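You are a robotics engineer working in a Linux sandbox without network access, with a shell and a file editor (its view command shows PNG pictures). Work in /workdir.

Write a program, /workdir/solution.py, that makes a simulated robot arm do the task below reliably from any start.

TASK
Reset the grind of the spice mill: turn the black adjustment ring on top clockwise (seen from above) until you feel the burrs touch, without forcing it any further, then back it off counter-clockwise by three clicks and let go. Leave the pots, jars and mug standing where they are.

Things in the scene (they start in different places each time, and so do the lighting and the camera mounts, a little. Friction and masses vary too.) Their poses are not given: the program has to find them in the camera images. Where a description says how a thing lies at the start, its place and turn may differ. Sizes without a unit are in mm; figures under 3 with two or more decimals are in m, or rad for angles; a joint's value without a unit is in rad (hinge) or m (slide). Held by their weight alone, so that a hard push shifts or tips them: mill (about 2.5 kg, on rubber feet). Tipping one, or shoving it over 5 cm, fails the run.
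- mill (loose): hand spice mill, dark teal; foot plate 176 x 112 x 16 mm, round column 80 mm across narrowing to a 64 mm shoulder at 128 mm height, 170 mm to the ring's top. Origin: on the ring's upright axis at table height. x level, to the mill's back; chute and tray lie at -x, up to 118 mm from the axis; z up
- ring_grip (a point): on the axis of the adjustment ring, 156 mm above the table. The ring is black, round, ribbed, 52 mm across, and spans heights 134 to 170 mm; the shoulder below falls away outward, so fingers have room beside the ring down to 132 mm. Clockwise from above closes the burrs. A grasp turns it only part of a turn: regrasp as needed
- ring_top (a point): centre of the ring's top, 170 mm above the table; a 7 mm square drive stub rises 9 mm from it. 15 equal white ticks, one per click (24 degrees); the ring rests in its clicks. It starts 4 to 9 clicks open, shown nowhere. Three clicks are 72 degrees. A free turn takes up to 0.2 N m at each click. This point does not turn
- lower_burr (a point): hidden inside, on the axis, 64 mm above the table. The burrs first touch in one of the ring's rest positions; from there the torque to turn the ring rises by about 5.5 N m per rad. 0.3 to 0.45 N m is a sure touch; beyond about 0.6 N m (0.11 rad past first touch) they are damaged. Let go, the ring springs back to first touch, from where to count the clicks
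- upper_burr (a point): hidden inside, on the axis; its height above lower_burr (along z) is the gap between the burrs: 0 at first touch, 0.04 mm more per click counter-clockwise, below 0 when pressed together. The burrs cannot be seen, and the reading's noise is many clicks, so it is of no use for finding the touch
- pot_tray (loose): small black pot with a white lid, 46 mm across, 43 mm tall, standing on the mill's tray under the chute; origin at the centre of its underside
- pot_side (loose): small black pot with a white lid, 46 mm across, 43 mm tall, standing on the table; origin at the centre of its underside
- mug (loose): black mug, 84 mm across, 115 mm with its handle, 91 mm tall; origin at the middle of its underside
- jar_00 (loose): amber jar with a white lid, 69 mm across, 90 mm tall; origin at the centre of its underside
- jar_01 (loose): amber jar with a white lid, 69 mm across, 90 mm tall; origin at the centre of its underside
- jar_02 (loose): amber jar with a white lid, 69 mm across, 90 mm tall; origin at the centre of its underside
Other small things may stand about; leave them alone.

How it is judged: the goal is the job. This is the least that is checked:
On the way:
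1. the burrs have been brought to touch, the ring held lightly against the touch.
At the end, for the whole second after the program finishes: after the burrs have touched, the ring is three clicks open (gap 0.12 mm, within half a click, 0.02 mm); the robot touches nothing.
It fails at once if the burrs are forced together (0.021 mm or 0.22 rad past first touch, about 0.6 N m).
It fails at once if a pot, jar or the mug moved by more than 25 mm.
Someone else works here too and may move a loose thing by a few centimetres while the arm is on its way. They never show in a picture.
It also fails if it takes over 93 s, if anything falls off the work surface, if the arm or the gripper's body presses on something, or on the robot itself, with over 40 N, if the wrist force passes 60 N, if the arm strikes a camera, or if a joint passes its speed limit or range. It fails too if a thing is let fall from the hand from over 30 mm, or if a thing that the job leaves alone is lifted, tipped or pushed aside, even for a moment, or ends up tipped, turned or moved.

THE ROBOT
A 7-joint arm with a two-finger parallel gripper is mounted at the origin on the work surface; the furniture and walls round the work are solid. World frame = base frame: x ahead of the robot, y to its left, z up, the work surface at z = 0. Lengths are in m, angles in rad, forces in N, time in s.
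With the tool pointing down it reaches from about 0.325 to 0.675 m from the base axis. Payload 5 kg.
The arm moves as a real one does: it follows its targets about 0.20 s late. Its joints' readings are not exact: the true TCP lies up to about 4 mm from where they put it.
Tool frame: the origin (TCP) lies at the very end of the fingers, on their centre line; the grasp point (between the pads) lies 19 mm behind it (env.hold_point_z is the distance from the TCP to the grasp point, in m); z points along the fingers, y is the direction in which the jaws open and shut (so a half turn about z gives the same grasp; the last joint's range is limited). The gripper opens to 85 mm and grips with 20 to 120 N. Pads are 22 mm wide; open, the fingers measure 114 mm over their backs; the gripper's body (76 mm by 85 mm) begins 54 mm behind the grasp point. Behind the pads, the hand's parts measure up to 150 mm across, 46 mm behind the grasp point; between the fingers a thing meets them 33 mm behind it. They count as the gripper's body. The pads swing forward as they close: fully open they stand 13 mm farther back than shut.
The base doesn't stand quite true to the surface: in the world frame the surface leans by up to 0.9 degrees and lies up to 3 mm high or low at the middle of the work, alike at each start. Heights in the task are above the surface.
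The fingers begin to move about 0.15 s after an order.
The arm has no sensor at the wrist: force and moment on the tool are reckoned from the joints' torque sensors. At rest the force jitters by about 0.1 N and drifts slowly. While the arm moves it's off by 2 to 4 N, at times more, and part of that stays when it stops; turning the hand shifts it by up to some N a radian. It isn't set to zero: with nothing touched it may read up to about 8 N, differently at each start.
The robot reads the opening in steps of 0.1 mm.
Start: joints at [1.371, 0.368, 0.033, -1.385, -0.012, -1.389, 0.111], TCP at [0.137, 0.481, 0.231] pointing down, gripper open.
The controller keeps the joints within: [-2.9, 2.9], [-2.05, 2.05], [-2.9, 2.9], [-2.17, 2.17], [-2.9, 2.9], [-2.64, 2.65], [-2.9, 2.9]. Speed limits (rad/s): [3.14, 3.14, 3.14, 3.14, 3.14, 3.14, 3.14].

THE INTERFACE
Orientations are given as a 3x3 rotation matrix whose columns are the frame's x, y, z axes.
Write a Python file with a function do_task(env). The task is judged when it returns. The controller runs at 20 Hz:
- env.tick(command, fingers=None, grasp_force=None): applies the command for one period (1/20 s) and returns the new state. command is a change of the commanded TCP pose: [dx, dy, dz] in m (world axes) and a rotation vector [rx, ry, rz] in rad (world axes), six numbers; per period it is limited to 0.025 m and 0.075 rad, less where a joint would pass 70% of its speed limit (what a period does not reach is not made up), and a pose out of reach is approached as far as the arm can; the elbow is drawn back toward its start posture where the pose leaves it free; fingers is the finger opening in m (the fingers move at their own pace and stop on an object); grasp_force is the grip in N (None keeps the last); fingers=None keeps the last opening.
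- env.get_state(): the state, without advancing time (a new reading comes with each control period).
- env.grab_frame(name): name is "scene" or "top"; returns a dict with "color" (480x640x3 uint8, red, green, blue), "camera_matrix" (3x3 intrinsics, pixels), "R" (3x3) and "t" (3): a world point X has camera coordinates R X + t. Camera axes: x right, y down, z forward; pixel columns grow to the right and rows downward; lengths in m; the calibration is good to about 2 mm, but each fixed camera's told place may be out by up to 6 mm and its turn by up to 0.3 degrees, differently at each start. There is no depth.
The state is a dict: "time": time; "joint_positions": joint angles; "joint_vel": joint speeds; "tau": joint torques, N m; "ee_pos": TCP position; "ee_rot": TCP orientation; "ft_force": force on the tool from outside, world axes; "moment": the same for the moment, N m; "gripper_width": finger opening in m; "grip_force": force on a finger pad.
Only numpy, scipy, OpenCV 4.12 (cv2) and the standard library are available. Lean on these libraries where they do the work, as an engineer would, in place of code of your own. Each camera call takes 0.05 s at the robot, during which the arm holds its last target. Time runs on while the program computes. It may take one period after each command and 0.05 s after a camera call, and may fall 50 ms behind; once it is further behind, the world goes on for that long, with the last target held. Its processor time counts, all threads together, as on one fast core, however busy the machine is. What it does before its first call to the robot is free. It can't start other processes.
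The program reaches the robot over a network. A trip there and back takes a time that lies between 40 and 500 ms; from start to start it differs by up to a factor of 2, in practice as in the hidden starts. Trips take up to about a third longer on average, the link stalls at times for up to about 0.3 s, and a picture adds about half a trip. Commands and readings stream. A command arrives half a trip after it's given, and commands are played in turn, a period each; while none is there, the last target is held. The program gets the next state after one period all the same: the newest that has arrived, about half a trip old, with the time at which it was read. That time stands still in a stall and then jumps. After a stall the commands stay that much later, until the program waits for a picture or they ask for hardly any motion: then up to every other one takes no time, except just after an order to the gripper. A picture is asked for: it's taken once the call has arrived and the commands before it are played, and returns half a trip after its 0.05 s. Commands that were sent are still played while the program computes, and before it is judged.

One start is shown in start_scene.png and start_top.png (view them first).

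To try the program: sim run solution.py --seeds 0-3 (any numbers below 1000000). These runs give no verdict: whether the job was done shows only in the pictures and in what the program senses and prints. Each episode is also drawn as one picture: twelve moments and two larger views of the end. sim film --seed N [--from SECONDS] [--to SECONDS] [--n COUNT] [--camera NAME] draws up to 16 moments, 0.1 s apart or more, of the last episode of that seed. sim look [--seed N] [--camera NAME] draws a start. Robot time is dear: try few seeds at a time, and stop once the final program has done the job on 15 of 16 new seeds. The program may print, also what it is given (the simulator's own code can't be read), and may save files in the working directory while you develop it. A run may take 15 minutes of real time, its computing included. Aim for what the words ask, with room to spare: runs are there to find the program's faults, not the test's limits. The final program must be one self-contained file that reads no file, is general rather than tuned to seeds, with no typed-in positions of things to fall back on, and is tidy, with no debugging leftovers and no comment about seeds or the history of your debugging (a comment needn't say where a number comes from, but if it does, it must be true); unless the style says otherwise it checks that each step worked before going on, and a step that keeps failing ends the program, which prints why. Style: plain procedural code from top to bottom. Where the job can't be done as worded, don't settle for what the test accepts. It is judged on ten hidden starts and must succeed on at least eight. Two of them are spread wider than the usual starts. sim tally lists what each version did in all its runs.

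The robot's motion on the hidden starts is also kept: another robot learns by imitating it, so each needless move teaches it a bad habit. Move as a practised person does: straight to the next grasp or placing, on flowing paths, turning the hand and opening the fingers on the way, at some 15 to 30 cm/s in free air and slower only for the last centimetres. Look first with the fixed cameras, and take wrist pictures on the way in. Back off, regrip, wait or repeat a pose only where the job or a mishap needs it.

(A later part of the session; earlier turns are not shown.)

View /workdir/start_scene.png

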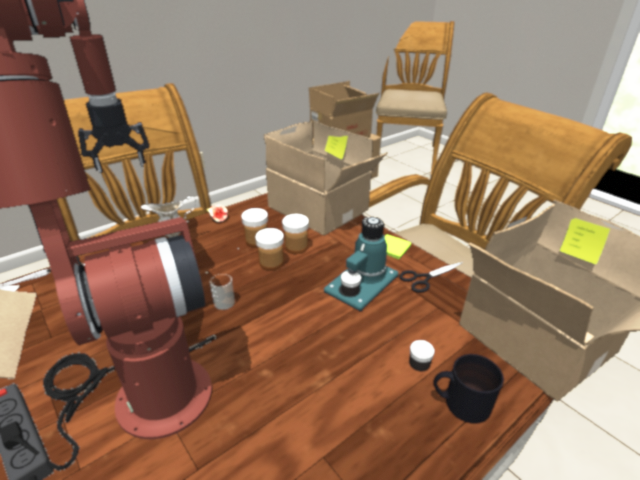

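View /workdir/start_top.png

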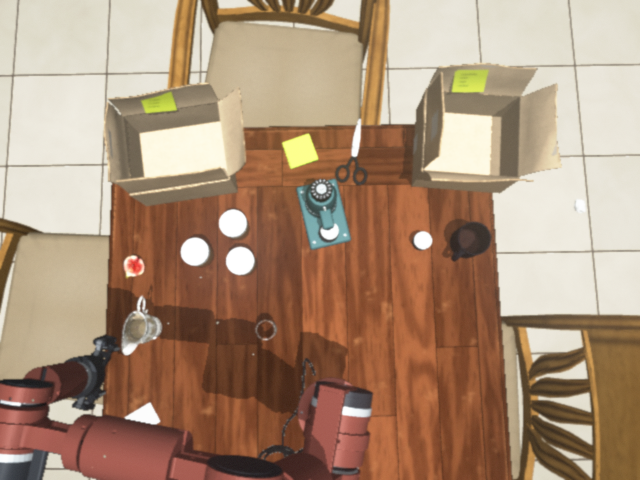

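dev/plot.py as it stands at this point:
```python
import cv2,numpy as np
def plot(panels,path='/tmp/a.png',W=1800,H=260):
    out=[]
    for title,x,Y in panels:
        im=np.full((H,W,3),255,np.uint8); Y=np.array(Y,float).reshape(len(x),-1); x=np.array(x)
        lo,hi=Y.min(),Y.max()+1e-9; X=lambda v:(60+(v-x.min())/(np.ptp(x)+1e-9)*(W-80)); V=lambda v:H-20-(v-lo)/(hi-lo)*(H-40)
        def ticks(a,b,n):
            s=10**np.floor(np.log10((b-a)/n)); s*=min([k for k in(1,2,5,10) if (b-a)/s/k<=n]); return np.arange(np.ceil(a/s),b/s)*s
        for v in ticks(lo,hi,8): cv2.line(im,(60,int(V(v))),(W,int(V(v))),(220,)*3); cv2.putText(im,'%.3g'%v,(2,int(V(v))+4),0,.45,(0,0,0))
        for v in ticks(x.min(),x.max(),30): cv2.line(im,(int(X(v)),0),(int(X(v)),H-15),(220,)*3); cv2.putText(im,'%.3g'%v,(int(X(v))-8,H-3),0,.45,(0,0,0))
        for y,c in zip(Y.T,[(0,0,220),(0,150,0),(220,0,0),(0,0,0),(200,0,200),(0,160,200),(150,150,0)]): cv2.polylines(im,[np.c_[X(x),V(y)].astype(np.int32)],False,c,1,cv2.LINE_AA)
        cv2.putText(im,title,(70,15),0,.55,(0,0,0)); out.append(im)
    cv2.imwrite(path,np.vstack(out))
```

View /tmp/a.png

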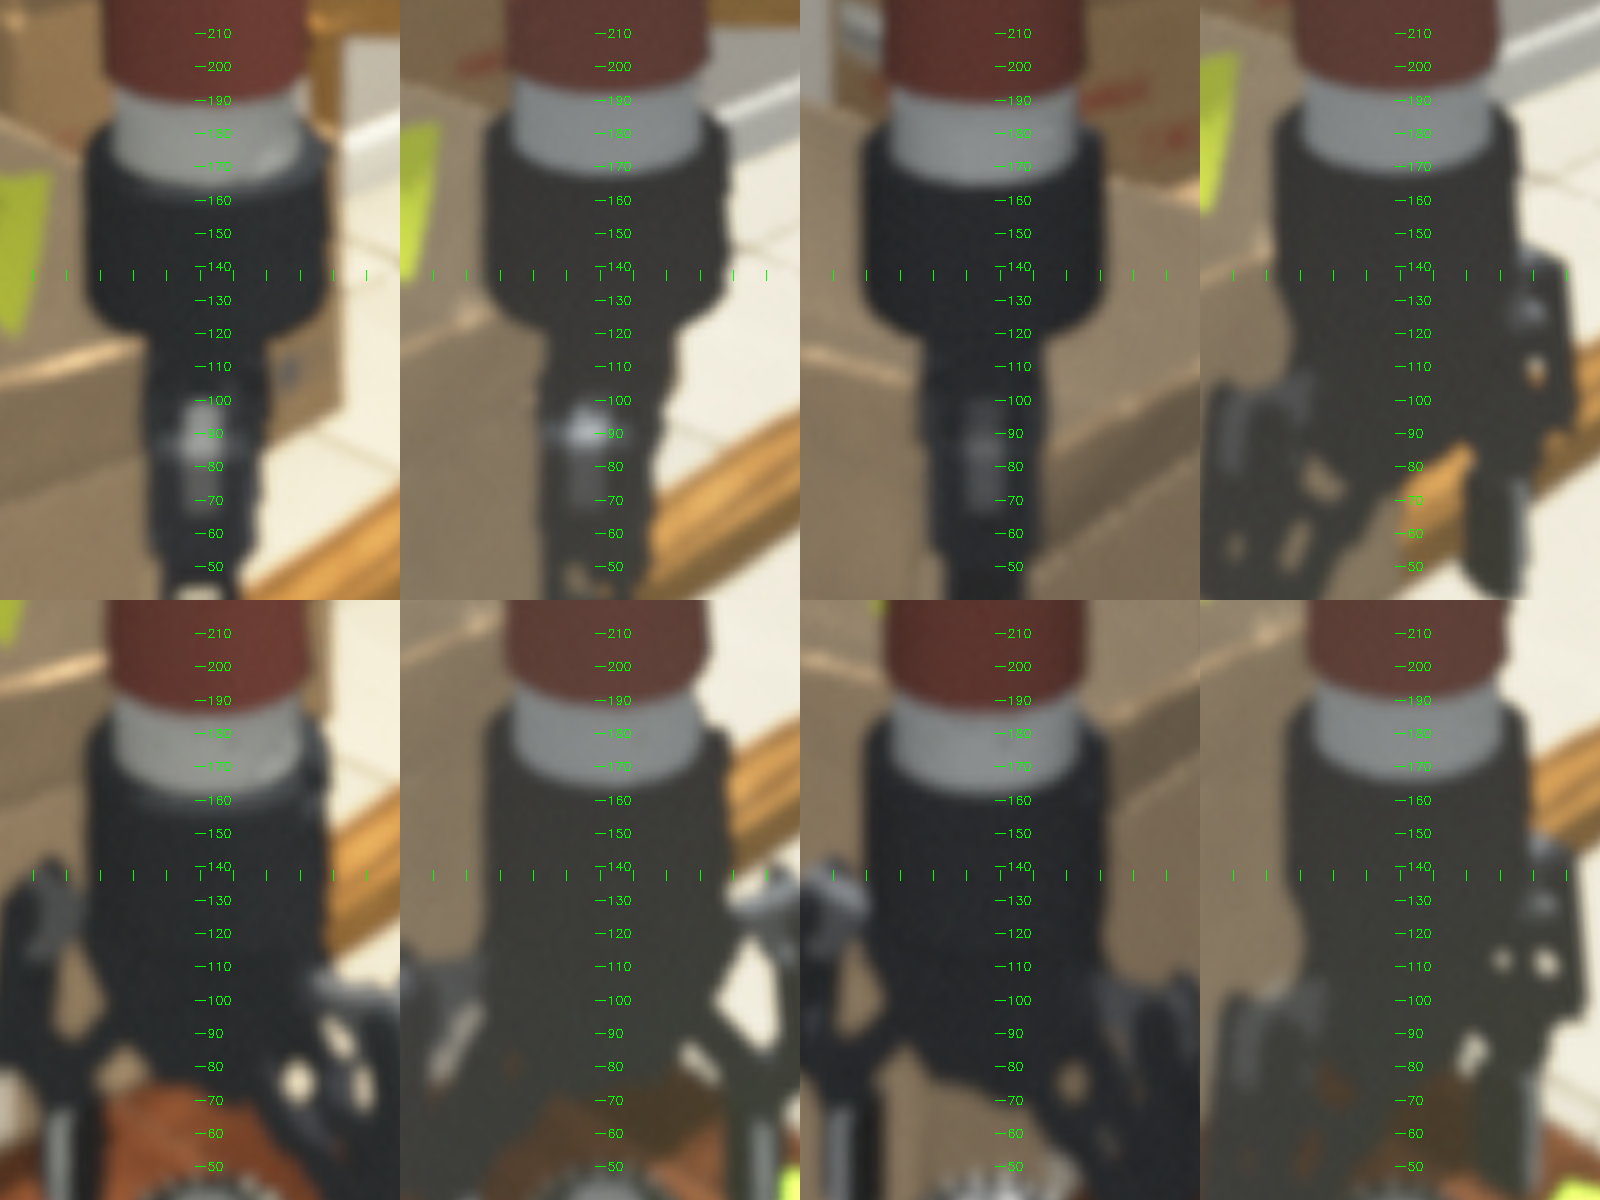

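```bash
cd /workdir; cat > dev/head.py <<'E'
"""Reset the grind of the spice mill: close the burrs until they touch, then open three clicks.

A hand pose is [x, y, z, yaw] with the tool pointing down. A ring angle is the
clockwise turn of the hand since it took hold.
"""
from types import SimpleNamespace

import cv2
import numpy as np
from scipy.ndimage import gaussian_filter1d

PERIOD = 0.05

# The mill.
RING_TOP = 0.170
RING_DIAMETER = 0.052
PLATE_TOP = 0.016
PLATE_SIZE = (0.112, 0.176)
TICKS = 15
CLICK = 2 * np.pi / TICKS
FEWEST_CLICKS, MOST_CLICKS = 4, 9
CLICKS_BACK = 3

# The hand as the scene camera sees it: a dark round body under a grey collar.
BODY_RADIUS = 0.037
BODY_HEIGHT = 0.163           # above the TCP, where the body's outline is clear of the fingers
COLLAR_RADIUS = 0.028
COLLAR_FOOT = 0.175           # above the TCP


class StepFailed(Exception):
    """A step did not work; the message says why."""


# ---------------------------------------------------------------- seeing

def camera_centre(frame):
    return -frame["R"].T @ frame["t"]


def plane_view(frame, centre, across, down, half, step):
    """Resample a picture on a square of the plane through centre spanned by across and down."""
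    across, down = np.asarray(across, float), np.asarray(down, float)
    plane = frame["R"] @ np.c_[across * step, down * step, centre - half * (across + down)]
    plane[:, 2] += frame["t"]
    size = 2 * round(half / step) + 1
    return cv2.warpPerspective(frame["color"], frame["camera_matrix"] @ plane, (size, size),
                               flags=cv2.INTER_LINEAR | cv2.WARP_INVERSE_MAP)


def plan_view(frame, xy, height, half, step):
    """A level plane: columns run along world x, rows along world y."""
    return plane_view(frame, np.r_[xy, height], [1, 0, 0], [0, 1, 0], half, step)


def teal_pixels(image):
    """Column and row of each pixel of the largest teal thing."""
    teal = cv2.inRange(cv2.cvtColor(image, cv2.COLOR_RGB2HSV), (72, 35, 25), (106, 255, 255))
    teal = cv2.morphologyEx(teal, cv2.MORPH_OPEN, np.ones((3, 3), np.uint8))
    joined = cv2.dilate(teal, np.ones((7, 7), np.uint8))
    count, labels, stats, _ = cv2.connectedComponentsWithStats(joined)
    if count < 2:
        raise StepFailed("the teal mill is not in the picture")
    largest = 1 + np.argmax(stats[1:, cv2.CC_STAT_AREA])
    return cv2.findNonZero(teal * (labels == largest))[:, 0]


def match_ring(frame, near, half, step):
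    """Best place and score for the ring's top: a bright hub, a dark band, a circle of ticks."""
    view = plan_view(frame, near, RING_TOP, half, step).min(axis=2).astype(np.float32)
    n = round(RING_DIAMETER / 2 / step)
    radius = np.hypot(*np.mgrid[-n:n + 1, -n:n + 1]) * step
    pattern = np.interp(radius, [0.011, 0.015, 0.017, 0.021, 0.025], [1, 0.1, 0.1, 0.35, 0.1])
    scores = cv2.matchTemplate(view, pattern.astype(np.float32), cv2.TM_CCOEFF_NORMED,
                               mask=(radius <= 0.025).astype(np.float32))
    scores[~(np.abs(scores) <= 1)] = 0        # an even patch has no defined score
    _, score, _, at = cv2.minMaxLoc(scores)
    return near - half + (np.array(at) + n) * step, score


def find_ring(frame):
    """World x, y of the ring's axis."""
    pixel = teal_pixels(frame["color"]).mean(axis=0)
    ray = frame["R"].T @ np.linalg.solve(frame["camera_matrix"], [*pixel, 1])
    eye = camera_centre(frame)
    mill = eye + ray * (RING_TOP / 3 - eye[2]) / ray[2]
    rough, _ = match_ring(frame, mill[:2], 0.11, 0.002)
    ring, score = match_ring(frame, rough, 0.03, 0.0004)
    if score < 0.7:
        raise StepFailed(f"the ring is not to be seen on the mill (match {score:.2f})")
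    return ring


def find_nearest_click(frame, ring):
    """Clockwise angle to the nearest click, where a tick points straight at the chute."""
    step = 0.0015
    plate = teal_pixels(plan_view(frame, ring, PLATE_TOP, 0.15, step))
    _, sides, turn = cv2.minAreaRect(plate)
    if np.abs(np.sort(sides) * step - PLATE_SIZE).max() > 0.012:
        raise StepFailed("the mill's foot plate is not seen whole")
    chute = np.radians(turn if sides[0] > sides[1] else turn + 90)
    if (plate.mean(axis=0) * step - 0.15) @ [np.cos(chute), np.sin(chute)] < 0:
        chute += np.pi

    view = plan_view(frame, ring, RING_TOP, 0.03, 0.0005).mean(axis=2)
    y, x = np.mgrid[-60:61, -60:61] * 0.0005
    band = np.abs(np.hypot(x, y) - 0.0215) < 0.0035
    bearing = np.arctan2(y, x)[band] - chute
    wave = np.mean((view[band] - view[band].mean()) * np.exp(1j * TICKS * bearing))
    if abs(wave) < 0.1 * view[band].std():
        raise StepFailed("the ring's ticks cannot be made out")
    return np.angle(wave) / TICKS


def line_of_sight(frame, point):
    """Level unit vector from the camera toward a point."""
    ahead = np.r_[point[:2] - camera_centre(frame)[:2], 0]
    return ahead / np.linalg.norm(ahead)


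def align_to_hand(frame, tcp):
    """The frame with its camera shifted so that it sees the hand where the arm says it is."""
    up = np.array([0, 0, 1.0])
    ahead = line_of_sight(frame, tcp)
    right = np.cross(ahead, up)
    half, step = 0.06, 0.0004
    place = np.linspace(-half, half, 2 * round(half / step) + 1)
    middle = np.abs(place) < 0.008
    shifts = np.arange(-0.015, 0.015, 0.0001)

    def slope(centre, axis, at):
        view = plane_view(frame, centre, right, up, half, step).mean(axis=2)
        profile = view.compress(middle, axis).mean(axis)
        return np.interp(at, place, gaussian_filter1d(profile, 3, order=1))

    falls, rises = slope(tcp + BODY_HEIGHT * up, 0, [shifts - BODY_RADIUS, shifts + BODY_RADIUS])
    outline = np.sqrt(np.maximum(-falls, 0) * np.maximum(rises, 0))
    collar = slope(tcp + COLLAR_FOOT * up - COLLAR_RADIUS * ahead, 1, shifts)
    if min(outline.max(), collar.max()) < 0.8:
        raise StepFailed("the hand cannot be made out in the scene picture")
    shift = shifts[outline.argmax()] * right + shifts[collar.argmax()] * up
    return dict(frame, t=frame["t"] + frame["R"] @ shift)
E
cat > dev/p6.py <<'E'
import pickle,glob,time; from head import *
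T={'50476':[.4923,.0189],'59070':[.4772,-.0182],'61198':[.4589,.0631]}
for k,tr in T.items():
    F,L,_=pickle.load(open(f'dev/e3_{k}.pkl','rb'))
    t=time.process_time(); r=find_ring(F['top']); print(k,'phase',find_nearest_click(F['top'],r)/CLICK,time.process_time()-t)
    for n in('hover','end','open'):
        t=time.process_time();p=F[n]['state']['ee_pos']; f=align_to_hand(F[n],p); r=find_ring(f); a=line_of_sight(f,p)[:2]
        print(n,(camera_centre(F[n])-camera_centre(f)).round(4),'along %.1f lat %.1f'%((r-tr)@a*1e3,(r-tr)@[a[1],-a[0]]*1e3),time.process_time()-t,match_ring(f,r,.03,.0004)[1],find_ring(F[n]))
E
python3 dev/p6.py
```

```text
50476 phase 0.010137720382446268 0.03777997599999994
hover [ 0.0016 -0.0015  0.0008] along 8.2 lat 0.9 0.03992422799999984 0.8727327585220337 [0.50126856 0.02368369]
end [ 0.0016 -0.0015  0.002 ] along 6.0 lat 0.1 0.01950488000000017 0.8340501189231873 [0.50009755 0.02361516]
open [ 0.0016 -0.0015  0.0016] along 6.5 lat -0.1 0.03491723099999988 0.8224033117294312 [0.50002638 0.02380639]
59070 phase -0.2441215261955732 0.03824859099999989
hover [ 0.0013 -0.0013  0.004 ] along 5.8 lat -0.1 0.030011396999999995 0.9215469360351562 [ 0.48689675 -0.01125154]
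end [ 0.0013 -0.0013  0.004 ] along 5.8 lat 0.1 0.023556096999999943 0.9076325297355652 [ 0.48666232 -0.01142135]
open [ 0.0013 -0.0013  0.004 ] along 5.6 lat -0.1 0.034229824999999936 0.9248471856117249 [ 0.48638735 -0.01143479]
61198 phase 0.2681079228092419 0.028935836000000048
hover [-0.0038  0.0033  0.0008] along 9.0 lat 0.4 0.03233361099999987 0.9215367436408997 [0.4618467  0.07377355]
end [-0.0032  0.0027  0.0016] along 7.7 lat 0.0 0.029175844999999923 0.7116572260856628 [0.46191448 0.07318633]
open [-0.0032  0.0027  0.0016] along 9.3 lat 0.3 0.033523538000000075 0.7753644585609436 [0.46360266 0.07459405]
```

```bash
cd /workdir; python3 - <<'E'
s=open('dev/head.py').read()
s=s.replace("RING_TOP = 0.170\n","HUB_HEIGHT = 0.175            # at which the bright hub on the ring's top appears\n").replace("RING_TOP","HUB_HEIGHT")
s=s.replace('''

class StepFailed''','''
# Reaching and gripping.
HOVER_HEIGHT = 0.200
GRIP_HEIGHT = 0.143
WIND_UP = 1.5                 # hand yaw from the radial; leaves the wrist room for all nine clicks
OPEN = 0.085
NEARLY_SHUT = 0.064
GRIP_FORCE = 30
REST_FORCE = 5                # downward, while turning
TRIES = 3

# Feeling for the burrs; torques are on top of the ring's free running torque.
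BURR_STIFFNESS = 5.5
PRESS_TORQUE = 0.35           # the hand is never sent further than this would allow
TOUCH_TORQUE = 0.26           # held steadily, this is the burrs and not a click
CLICK_TORQUE = 0.2
DEEPEST = 0.17                # rad past a click at which the hand stops, whatever it feels


class StepFailed''')
s+='''

def look(arm, camera, measure):
    """What measure makes of a picture, taking another if it is of no use."""
    for _ in range(TRIES):
        frame = arm.env.grab_frame(camera)
        arm.state = arm.env.get_state()
        try:
            return measure(frame)
        except StepFailed as error:
            reason = error
    raise StepFailed(f"{camera} camera: {reason}")


def survey(frame):
    ring = find_ring(frame)
    return ring, find_nearest_click(frame, ring)


# ---------------------------------------------------------------- moving

def wrap(angle):
    return (angle + np.pi) % (2 * np.pi) - np.pi


def hand_yaw(state):
    return np.arctan2(state["ee_rot"][1, 0], state["ee_rot"][0, 0])


def send(arm, pose, fingers=None):
    change = pose - arm.pose
    arm.pose = arm.pose + change
    arm.state = arm.env.tick([*change[:3], 0, 0, change[3]], fingers, GRIP_FORCE)


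def wait_until(arm, done, reason):
    deadline = arm.state["time"] + 2
    while not done(arm.state):
        if arm.state["time"] > deadline:
            raise StepFailed(reason)
        send(arm, arm.pose)


def progress(duration, ramp=0.5):
    """Share of a move done after each period, with a smooth start and stop."""
    t = np.arange(PERIOD / 2, duration, PERIOD)
    speed = 1 - np.cos(np.pi * np.minimum(np.minimum(t, duration - t) / min(ramp, duration / 2), 1))
    return np.cumsum(speed) / speed.sum()


def move(arm, goal, speed=0.28):
    start = arm.pose
    for share in progress(0.45 + np.linalg.norm(goal[:3] - start[:3]) / speed):
        send(arm, start + share * (goal - start))


# ---------------------------------------------------------------- taking hold

def hover_over(arm, ring):
    """Go above the ring and return its place as seen from there; follow it if it was moved."""
    for _ in range(TRIES + 1):
        move(arm, np.r_[ring, HOVER_HEIGHT, np.arctan2(ring[1], ring[0]) + WIND_UP])
        wait_until(arm, lambda s: np.linalg.norm(s["ee_pos"] - arm.pose[:3]) < 0.006,
                   "the hand does not get above the ring")
        ring = look(arm, "scene", lambda f: find_ring(align_to_hand(f, arm.state["ee_pos"])))
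        if np.linalg.norm(ring - arm.pose[:2]) < 0.02:
            return ring
    raise StepFailed("the mill does not stay in one place")


def lower_round(arm, ring):
    """Curve down until the fingers stand either side of the ring."""
    start, unloaded = arm.pose, arm.state["ft_force"][2]
    way = np.r_[ring, GRIP_HEIGHT, start[3]] - start
    across = progress(0.4)
    for i, down in enumerate(progress(0.9)):
        over = across[min(i, len(across) - 1)]
        send(arm, start + way * [over, over, down, 0], np.interp(down, [0.7, 1], [OPEN, NEARLY_SHUT]))
        if arm.state["ft_force"][2] - unloaded > 10:
            raise StepFailed("a finger came down on something")


def centre_by_touch(arm):
    """Close slowly until a pad meets the ring, then even out the gaps.

    The picture leaves doubt only along the line of sight, so the hand shifts along that.
    """
    width, forces = NEARLY_SHUT, [arm.state["ft_force"]]
    while arm.state["grip_force"] < 0.5:
        width -= 0.0004
        if arm.state["gripper_width"] < RING_DIAMETER - 0.004 or width < 0.03:
            raise StepFailed("the fingers did not find the ring")
        forces.append(arm.state["ft_force"])
        send(arm, arm.pose, width)

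    width = arm.state["gripper_width"]
    slack = (width - RING_DIAMETER) / 2
    if slack < 0.0005:
        return
    jaw = arm.state["ee_rot"][:, 1]
    push = 0
    for _ in range(2):
        send(arm, arm.pose, width + 0.001)
        push += (arm.state["ft_force"] - np.median(forces[-4:], axis=0)) @ jaw
    move(arm, arm.pose + np.r_[arm.sight * np.sign(push) * slack / (arm.sight @ jaw), 0])


def holds_ring(state):
    return state["grip_force"] > GRIP_FORCE / 2 and abs(state["gripper_width"] - RING_DIAMETER) < 0.0025


def squeeze(arm):
    for width in np.linspace(arm.state["gripper_width"] - 0.001, RING_DIAMETER - 0.006, 5):
        send(arm, arm.pose, width)
    wait_until(arm, holds_ring, "the ring is not held squarely")


def let_go(arm):
    """Open the fingers and lift them clear of the mill."""
    send(arm, arm.pose, OPEN)
    wait_until(arm, lambda s: s["gripper_width"] > RING_DIAMETER + 0.003, "the fingers do not open")
    if arm.pose[2] < HOVER_HEIGHT - 0.001:
        move(arm, np.r_[arm.pose[:2], HOVER_HEIGHT, arm.pose[3]])
        wait_until(arm, lambda s: s["ee_pos"][2] > HOVER_HEIGHT - 0.005, "the hand does not come clear")


def take_hold(arm, ring):
    for _ in range(TRIES):
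        ring = hover_over(arm, ring)
        try:
            lower_round(arm, ring)
            centre_by_touch(arm)
            squeeze(arm)
            arm.grip_yaw = arm.pose[3]
            return
        except StepFailed as error:
            print(f"Grasp failed: {error}.")
            let_go(arm)
    raise StepFailed(f"no hold on the ring in {TRIES} tries")


# ---------------------------------------------------------------- turning

def ordered_angle(arm):
    return arm.grip_yaw - arm.pose[3]


def ring_angle(arm):
    return ordered_angle(arm) + wrap(arm.pose[3] - hand_yaw(arm.state))


def turn_to(arm, angle):
    """One period of turning; the hand gives way vertically so that it rests lightly on the mill."""
    if not holds_ring(arm.state):
        raise StepFailed("the ring slipped from the fingers")
    excess = arm.state["ft_force"][2] - arm.unloaded - REST_FORCE
    height = np.clip(arm.pose[2] + 2.5e-6 * excess, GRIP_HEIGHT - 0.002, GRIP_HEIGHT + 0.003)
    send(arm, np.r_[arm.pose[:2], height, arm.grip_yaw - angle])


def torque_past(click, angles, torques):
    """How far the torque now stands above its level just before the click.

    The reading's zero drifts as the hand turns, so the last two clicks' drift is carried on.
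    """
    before = click + np.linspace(-0.18, -0.02, 9)
    passed = np.maximum.accumulate(angles)
    level, earlier = np.interp([before, before - 2 * CLICK], passed, torques).mean(axis=1)
    drift = (level - earlier) / (2 * CLICK)
    return np.mean(torques[-2:]) - level - drift * (angles[-1] - before.mean())


def close_burrs(arm, nearest_click):
    """Turn clockwise until the burrs are held lightly together; return the angle of first touch.

    The burrs can only meet at a click, so the hand slows at each one that could be the last,
    and speeds up again once the ring has run on freely well past it.
    """
    clicks = nearest_click + CLICK * np.arange(TICKS)
    clicks = clicks[(clicks > (FEWEST_CLICKS - 0.7) * CLICK) & (clicks < (MOST_CLICKS + 0.7) * CLICK)]
    angles, torques = [ring_angle(arm)], [arm.state["moment"][2]]
    speed, top_speed, acceleration = 0.0, 0.9, 2.5
    deadline = arm.state["time"] + 50
    for click in clicks:
        pressing_since = None
        while True:
            now, depth = arm.state["time"], angles[-1] - click
            if now > deadline:
                raise StepFailed("the ring does not turn on")
            torque = torque_past(click, angles, torques) if depth > 0 else 0.0
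            if depth > 0.1 and torque < np.interp(depth, [0.1, DEEPEST - 0.01], [0, CLICK_TORQUE]):
                break
            pressing = torque > (CLICK_TORQUE if pressing_since else TOUCH_TORQUE) or depth > DEEPEST - 0.01
            pressing_since = (pressing_since or now) if pressing else None
            if pressing and now - pressing_since > 0.7:
                print(f"Burrs felt after {click / CLICK:.1f} clicks, held with {torque:.2f} N m.")
                return click

            room = (PRESS_TORQUE - max(torque, 0)) / BURR_STIFFNESS
            gap = click + min(max(depth, 0) + room, DEEPEST) - ordered_angle(arm)
            speed = min(top_speed, max(speed, 0) + acceleration * PERIOD,
                        np.sqrt(2 * acceleration * abs(gap)), max(gap, 0) / PERIOD)
            turn_to(arm, ordered_angle(arm) + speed * PERIOD)
            angles.append(ring_angle(arm))
            torques.append(arm.state["moment"][2])
        top_speed = 0.55
    raise StepFailed(f"no touch of the burrs was felt within {MOST_CLICKS} clicks")


def back_off(arm, first_touch):
    start, goal = ordered_angle(arm), first_touch - CLICKS_BACK * CLICK
    for share in progress(1.9):
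        turn_to(arm, start + share * (goal - start))
    wait_until(arm, lambda s: holds_ring(s) and abs(ring_angle(arm) - goal) < 0.02,
               "the ring does not turn back")


def do_task(env):
    state = env.get_state()
    arm = SimpleNamespace(env=env, state=state, pose=np.r_[state["ee_pos"], hand_yaw(state)])
    try:
        try:
            ring, nearest_click = look(arm, "top", survey)
            take_hold(arm, ring)
            first_touch = close_burrs(arm, nearest_click)
            back_off(arm, first_touch)
        finally:
            let_go(arm)
        print(f"Done: the ring is {CLICKS_BACK} clicks open.")
    except StepFailed as error:
        print(f"Stopped: {error}.")
'''
s=s.replace('''        ring = look(arm, "scene", lambda f: find_ring(align_to_hand(f, arm.state["ee_pos"])))
''','''        ring, sight = look(arm, "scene", lambda frame: sight_ring(frame, arm.state["ee_pos"]))
''').replace("            return ring\n    raise StepFailed(\"the mill does","            return ring, sight\n    raise StepFailed(\"the mill does")
s=s.replace("ring = hover_over","ring, sight = hover_over").replace("centre_by_touch(arm)","centre_by_touch(arm, sight)").replace("arm.sight","sight")
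s=s.replace('''def survey(frame):
    ring = find_ring(frame)
    return ring, find_nearest_click(frame, ring)
''','''def survey(frame):
    """The ring's place and the angle to its nearest click."""
    ring = find_ring(frame)
    return ring, find_nearest_click(frame, ring)


def sight_ring(frame, tcp):
    """The ring's place measured against the hand above it, and the line of sight to it."""
    ring = find_ring(align_to_hand(frame, tcp))
    return ring, line_of_sight(frame, ring)
''')
s=s.replace("start, unloaded = arm.pose,","start, arm.unloaded = arm.pose,").replace("- unloaded >","- arm.unloaded >")
s=s.replace("Go above the ring and return its place as seen from there; follow it if it was moved.","Go above the ring and sight it from there, following it if it has been moved.")
open('solution.py','w').write(s)
E
cat > dev/wrap.py <<'E'

import pickle,sys
_task=do_task
class Spy:
    def __init__(s,e): s.e=e; s.L=[]; s.F=[]; s.c=np.zeros(6)
    def get_state(s): return s.e.get_state()
    def grab_frame(s,n):
        f=s.e.grab_frame(n); s.F.append(dict(f,name=n,state=s.e.get_state(),tag=TAG[0])); return f
    def tick(s,c,w=None,g=None):
        r=s.e.tick(c,w,g); s.c=s.c+c; s.L.append(dict(r,cmd=s.c,w=w,tag=TAG[0])); return r
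TAG=['']; INFO={}
def _tag(n):
    f=globals()[n]
    def g(arm,*a):
        TAG[0]=n; INFO['arm']=arm
        if n=='back_off' and WALLPIC: arm.env.grab_frame('scene')
        r=f(arm,*a); INFO[n]=(a,r,arm.pose.copy()); return r
    globals()[n]=g
for _n in 'hover_over lower_round centre_by_touch squeeze close_burrs back_off let_go'.split(): _tag(_n)
WALLPIC=True
def do_task(env):
    e=Spy(env); _task(e); arm=INFO['arm']; TAG[0]='check'; print('t',round(arm.state['time'],1))
    move(arm,arm.pose+[-0.1,0.25,0.04,0],0.4)
    for _ in range(4): send(arm,arm.pose)
    e.grab_frame('top'); e.grab_frame('scene'); INFO.pop('arm')
    a,b=survey(e.F[0]),survey(e.F[-2]); k=int(abs(e.F[0]['t'][0])*1e6)
    print(k,'ring',a[0].round(3),'moved mm',((b[0]-a[0])*1e3).round(1),'phase %.2f -> %.2f'%(a[1]/CLICK,b[1]/CLICK),'centring',((INFO['centre_by_touch'][2]-INFO['lower_round'][2])[:2]*1e3).round(1),'pics',len(e.F))
    pickle.dump((e.F,e.L,INFO),open('/workdir/dev/runs/%d.pkl'%k,'wb'))
E
cat > dev/p7.py <<'E'
import pickle,sys; from plot import *
P=[]
for p in sys.argv[1:]:
    F,L,I=pickle.load(open(p,'rb')); y0=I['squeeze'][2][3]
    A=lambda k:np.array([s[k] for s in L]); t=A('time'); R=A('ee_rot'); yaw=np.unwrap(np.arctan2(R[:,1,0],R[:,0,0]))
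    k=np.isin(A('tag'),['close_burrs','back_off']); j=A('tag')!='check'
    P+=[(p,(y0-yaw[k]-I['close_burrs'][0][0])/np.radians(24),A('moment')[k,2]),('F',t[j],np.c_[A('ft_force')[j],A('grip_force')[j]/3,A('joint_vel')[j,6]*10])]
plot(P,H=200)
E
mkdir -p dev/runs; cat solution.py dev/wrap.py > dev/t.py; sim run dev/t.py --seeds 3-6; python3 dev/p7.py dev/runs/*
```

View /tmp/a.png

```text
seed 3: ran (20.57 s)
  peaks (forces smoothed over 0.04 s; joint_speed as a share of its limit): {'wrist_N': 26.87, 'joint_speed': 0.34}
  printed:
    Burrs felt after 7.1 clicks, held with 0.26 N m.
    Done: the ring is 3 clicks open.
    t 17.6
    53180 ring [ 0.43  -0.006] moved mm [ 0.2 -6.5] phase 0.13 -> 0.04 centring [-1.6 -1.8] pics 5
seed 4: stopped at 5.75 s: the program stopped with an error, or used up its computing time (5.75 s)
  peaks (forces smoothed over 0.04 s; joint_speed as a share of its limit): {'wrist_N': 1.15, 'joint_speed': 0.31}
  printed:
    Traceback (most recent call last):
      File "/workdir/dev/t.py", line 424, in do_task
        print(k,'ring',a[0].round(3),'moved mm',((b[0]-a[0])*1e3).round(1),'phase %.2f -> %.2f'%(a[1]/CLICK,b[1]/CLICK),'centring',((INFO['centre_by_touch'][2]-INFO['lower_round'][2])[:2]*1e3).round(1),'pics',len(e.F))
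                                                                                                                                     ~~~~^^^^^^^^^^^^^^^^^^^
    KeyError: 'centre_by_touch'
    Stopped: scene camera: the ring is not to be seen on the mill (match 0.64).
    t 3.8
seed 5: stopped at 8.77 s: the program stopped with an error, or used up its computing time (8.77 s)
  peaks (forces smoothed over 0.04 s; joint_speed as a share of its limit): {'wrist_N': 1.09, 'joint_speed': 0.38}
  printed:
    Traceback (most recent call last):
      File "/workdir/dev/t.py", line 424, in do_task
        print(k,'ring',a[0].round(3),'moved mm',((b[0]-a[0])*1e3).round(1),'phase %.2f -> %.2f'%(a[1]/CLICK,b[1]/CLICK),'centring',((INFO['centre_by_touch'][2]-INFO['lower_round'][2])[:2]*1e3).round(1),'pics',len(e.F))
                                                                                                                                     ~~~~^^^^^^^^^^^^^^^^^^^
    KeyError: 'centre_by_touch'
    Stopped: the mill does not stay in one place.
    t 7.0
seed 6: ran (16.43 s)
  peaks (forces smoothed over 0.04 s; joint_speed as a share of its limit): {'wrist_N': 24.87, 'joint_speed': 0.31}
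  printed:
    Burrs felt after 4.0 clicks, held with 0.40 N m.
    Done: the ring is 3 clicks open.
    t 13.4
    28404 ring [ 0.472 -0.07 ] moved mm [ 0.5 -0.3] phase 0.01 -> 0.00 centring [-2.3 -2.1] pics 5
seed 3 drawn, picture: /workdir/pics/film_13_3.png
seed 4 drawn, picture: /workdir/pics/film_13_4.png
seed 5 drawn, picture: /workdir/pics/film_13_5.png
seed 6 drawn, picture: /workdir/pics/film_13_6.png
4 run
```

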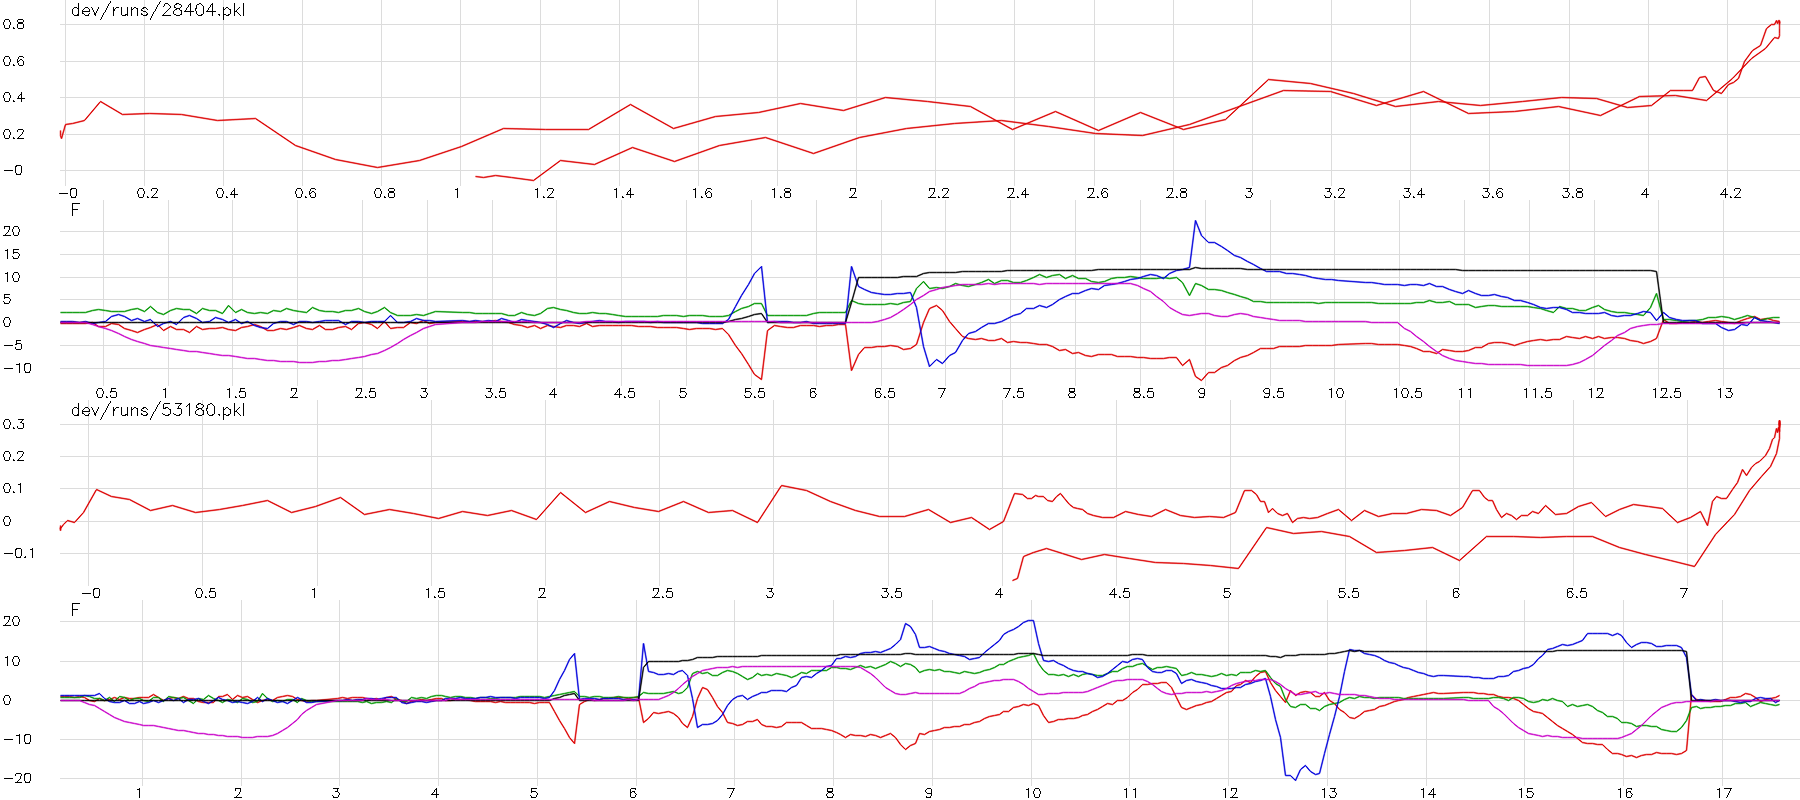

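```bash
cd /workdir; sim film --seed 4 --from 3.2 --to 3.4 --n 1 --camera scene; sim film --seed 5 --from 2 --to 7 --n 6 --camera scene
cat > dev/p8.py <<'E'
import pickle,sys; from plot import *
sys.path.insert(0,'.'); import solution as S
P=[]
for p in sys.argv[1:]:
    F,L,I=pickle.load(open(p,'rb'))
    L=[s for s in L if s['tag'] not in('check','hover_over','lower_round','let_go')] if 'runs' in p else [s for s in L if s['tag'] not in('go','down')]
    A=lambda k:np.array([s[k] for s in L]); t=A('time'); R=A('ee_rot')
    ref=I['squeeze'][2][:3] if 'runs' in p else L[-1]['cmd'][:3]
    P+=[('F',t,A('ft_force')),('pos',t,np.clip((A('ee_pos')-ref)*1e3,-3,3)),('tilt mrad',t,R[:,:2,2]*1e3),('q1,q3',t,A('joint_positions')[:,[0,2]])]
    if 'runs' in p:
      for f in F:
        if f['name']=='scene':
            try: print(f['tag'],S.find_ring(f),S.sight_ring(f,f['state']['ee_pos']),f['state']['ee_pos'],ref)
            except S.StepFailed as e: print(e)
plot(P,H=170)
E
python3 dev/p8.py dev/runs/53180.pkl dev/e3_50476.pkl; ls -t pics | head -3
```

View /tmp/a.png

```text
picture: /workdir/pics/part_0_4.png
picture: /workdir/pics/part_1_5.png
hover_over [ 0.42728328 -0.00211465] (array([ 0.42950025, -0.0041358 ]), array([0.67384493, 0.7388728 , 0.        ])) [ 0.42906879 -0.00441517  0.20058119] [ 0.42790114 -0.00588923  0.143     ]
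back_off [ 0.42717667 -0.00909907] (array([ 0.42795155, -0.01093885]), array([0.67727393, 0.73573094, 0.        ])) [ 0.42823297 -0.00578884  0.14360717] [ 0.42790114 -0.00588923  0.143     ]
check [ 0.42801052 -0.00822037] (array([ 0.43184766, -0.00772886]), array([0.67795779, 0.73510083, 0.        ])) [0.32759387 0.24442052 0.2403258 ] [ 0.42790114 -0.00588923  0.143     ]
part_1_5.png
part_0_4.png
film_13_6.png
```

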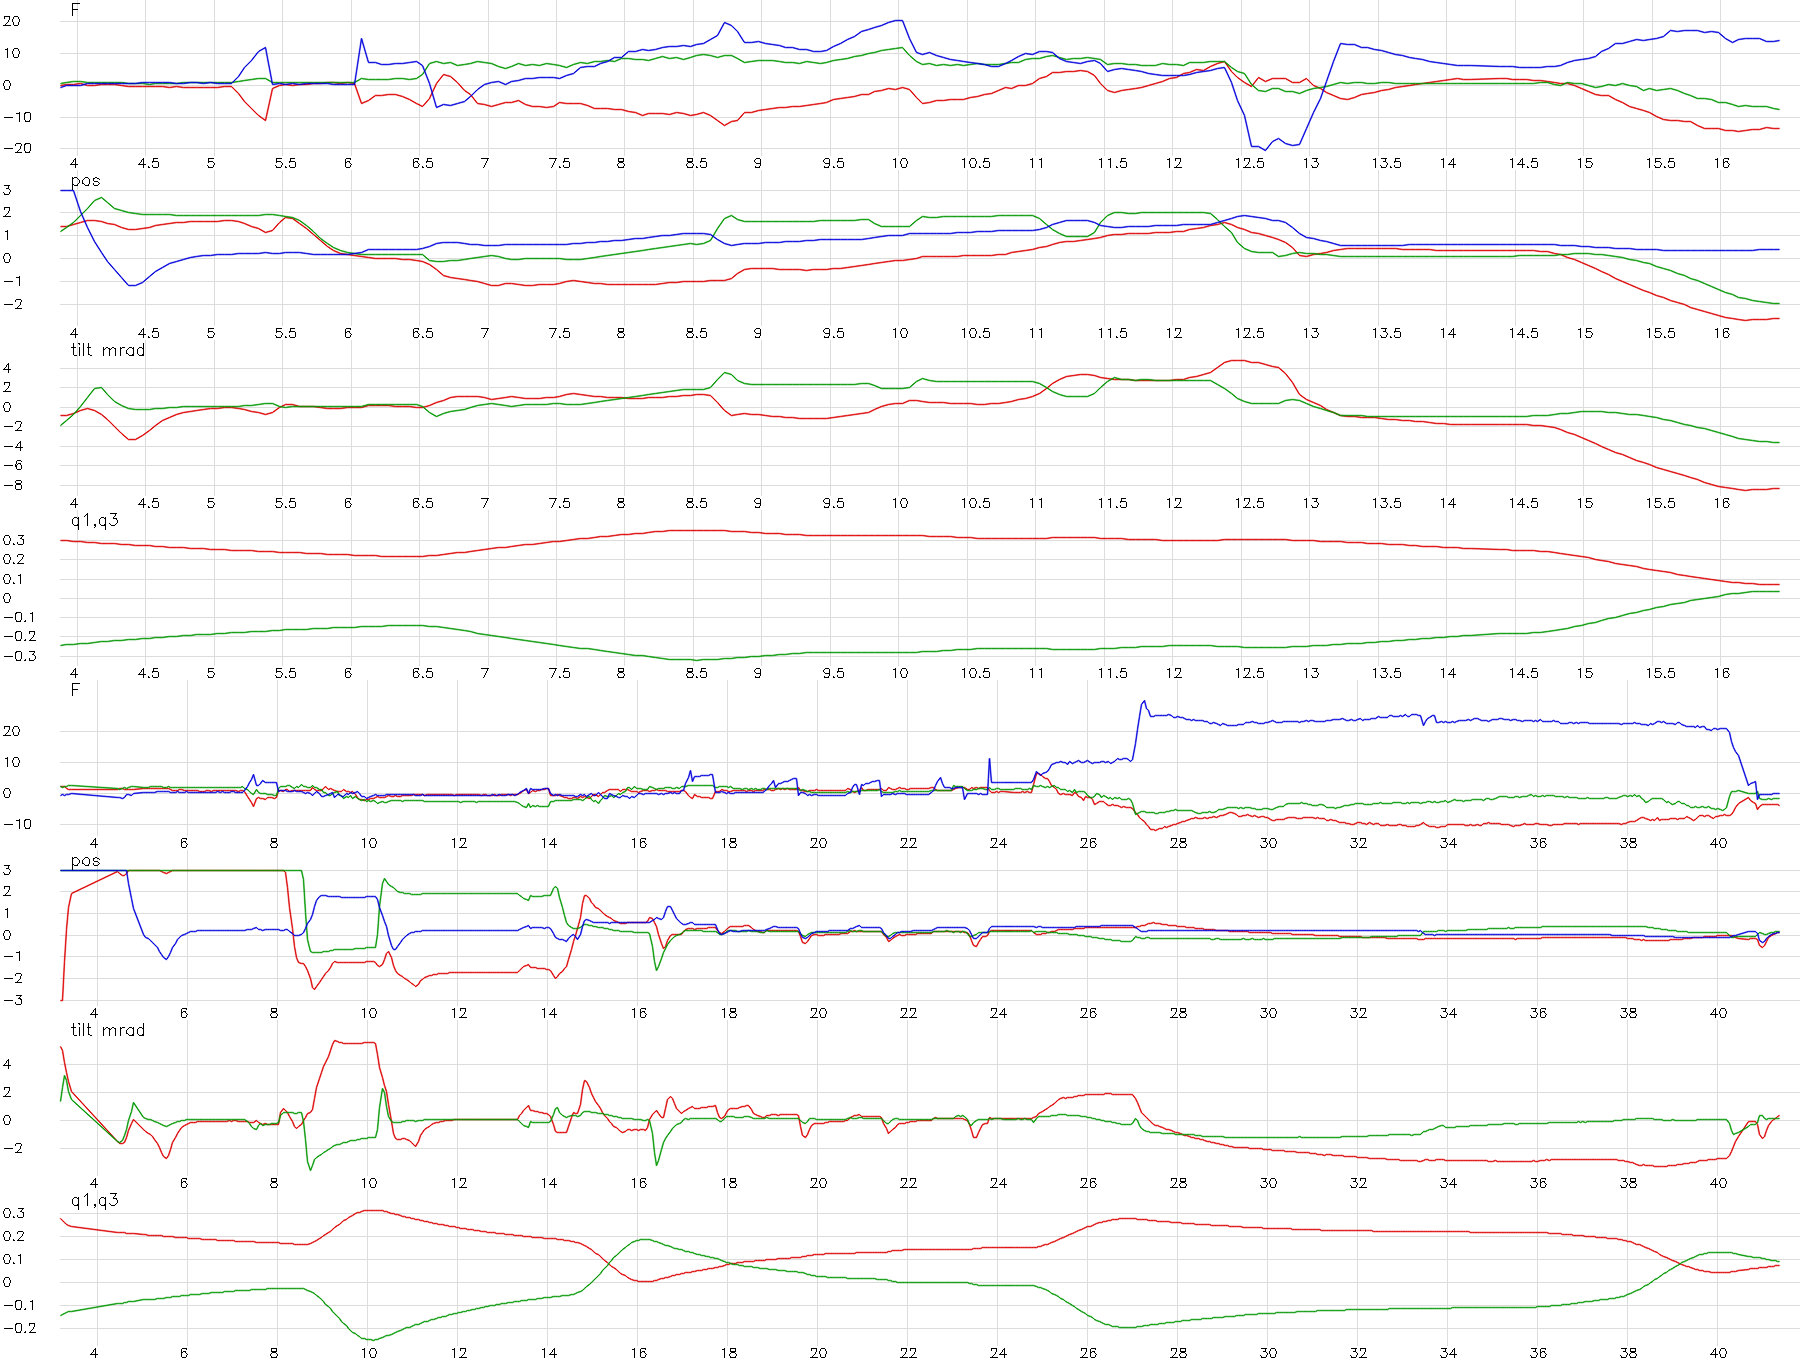

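View /workdir/pics/part_0_4.png

View /workdir/pics/part_1_5.png

```bash
cd /workdir; cat > dev/p9.py <<'E'
import pickle,glob,sys; sys.path.insert(0,'.'); from solution import *
I=[]
for p in sys.argv[1:]:
    F,L,_=pickle.load(open(p,'rb')); f=F[1]; c=f['state']['ee_pos']; a=line_of_sight(f,c); r=np.cross(a,[0,0,1])
    print(f['state']['time'],c,f['state']['ee_rot'][:,2],camera_centre(f)-camera_centre(align_to_hand(f,c)))
    for s in L:
        if abs(s['time']-f['state']['time'])<0.35: print('  ',round(s['time'],2),s['tag'],s['ee_pos'].round(4),s['ee_rot'][:,2].round(4))
    I.append(np.vstack([plane_view(f,c+[0,0,.163],r,[0,0,-1],.06,.0003),plan_view(f,c[:2],.175,.1,.0005)])[:,:,::-1])
cv2.imwrite('/tmp/b.png',np.hstack(I))
E
python3 dev/p9.py dev/runs/*
```

View /tmp/b.png

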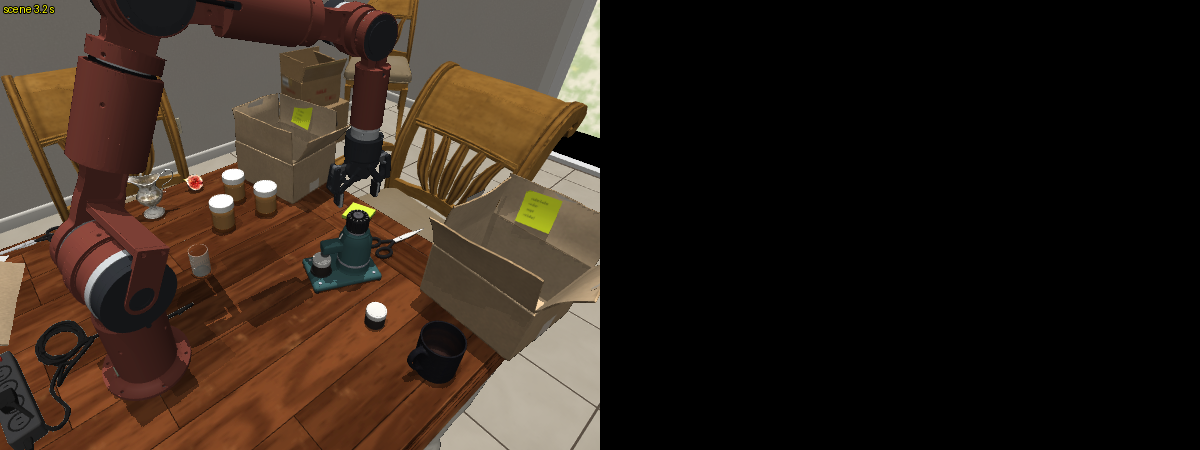

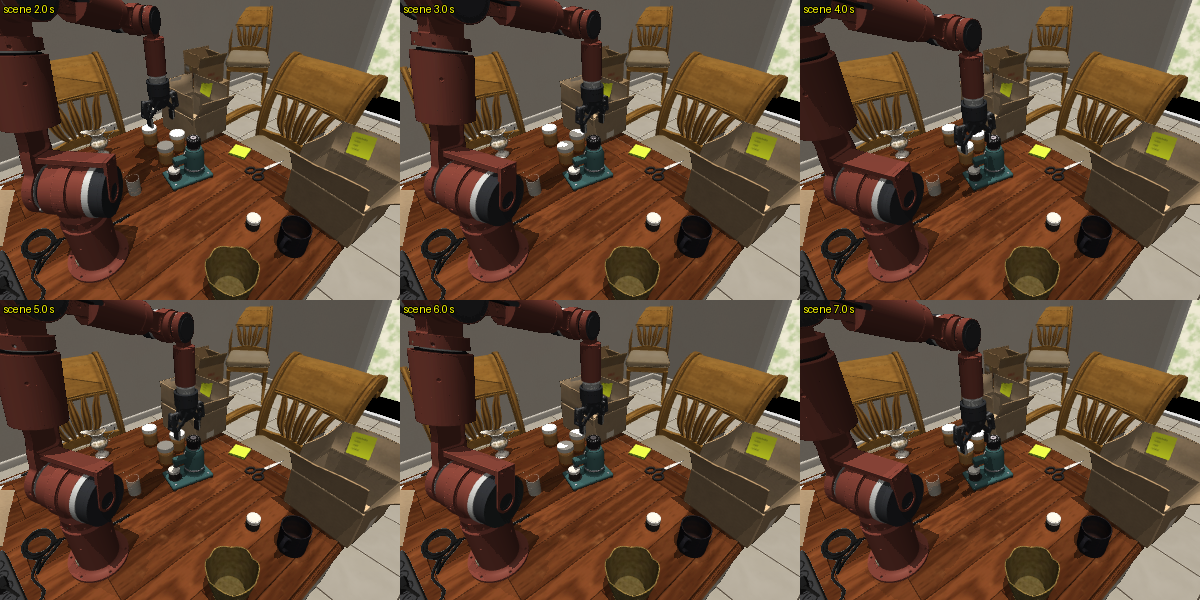

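```text
3.225 [ 0.47077473 -0.06833235  0.20052675] [ 0.00155342  0.00244969 -0.99999579] [-0.00119323  0.00134767  0.006     ]
   2.92 hover_over [ 0.4639 -0.0589  0.2029] [ 0.0056 -0.0024 -1.    ]
   2.97 hover_over [ 0.4664 -0.0631  0.2026] [ 0.0057 -0.0017 -1.    ]
   3.02 hover_over [ 0.468  -0.0654  0.2021] [ 5.e-03 -3.e-04 -1.e+00]
   3.07 hover_over [ 0.4691 -0.0665  0.2016] [ 0.004   0.0016 -1.    ]
   3.27 lower_round [ 0.471  -0.0688  0.2004] [ 9.0e-04  1.6e-03 -1.0e+00]
   3.33 lower_round [ 0.4711 -0.0691  0.2002] [ 5.0e-04  1.3e-03 -1.0e+00]
   3.38 lower_round [ 0.4713 -0.0692  0.2002] [ 3.0e-04  1.2e-03 -1.0e+00]
   3.42 lower_round [ 0.4714 -0.0692  0.2   ] [ 1.0e-04  1.1e-03 -1.0e+00]
   3.48 lower_round [ 0.4716 -0.0693  0.1999] [-3.e-04  8.e-04 -1.e+00]
   3.52 lower_round [ 0.4718 -0.0693  0.1997] [-7.e-04  5.e-04 -1.e+00]
2.925 [ 0.42906879 -0.00441517  0.20058119] [ 0.00162582  0.002967   -0.99999428] [-2.21697249e-03  2.02114646e-03 -1.11022302e-16]
   2.62 hover_over [0.4208 0.0083 0.2027] [ 5.2e-03 -9.0e-04 -1.0e+00]
   2.67 hover_over [0.4237 0.003  0.2024] [ 0.0054 -0.001  -1.    ]
   2.72 hover_over [ 0.4258 -0.0008  0.2021] [ 5.2e-03 -9.0e-04 -1.0e+00]
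   2.77 hover_over [ 0.4271 -0.0029  0.2017] [ 4.2e-03 -5.0e-04 -1.0e+00]
   2.98 lower_round [ 0.4293 -0.0043  0.2003] [ 0.0011  0.004  -1.    ]
   3.02 lower_round [ 0.4295 -0.0044  0.2002] [ 7.e-04  4.e-03 -1.e+00]
   3.08 lower_round [ 0.4297 -0.0048  0.2002] [ 5.0e-04  3.1e-03 -1.0e+00]
   3.12 lower_round [ 0.4299 -0.0051  0.2001] [ 3.0e-04  2.2e-03 -1.0e+00]
   3.17 lower_round [ 0.4301 -0.0052  0.2   ] [ 1.0e-04  1.6e-03 -1.0e+00]
   3.23 lower_round [ 0.4303 -0.0052  0.1999] [-2.0e-04  1.2e-03 -1.0e+00]
```

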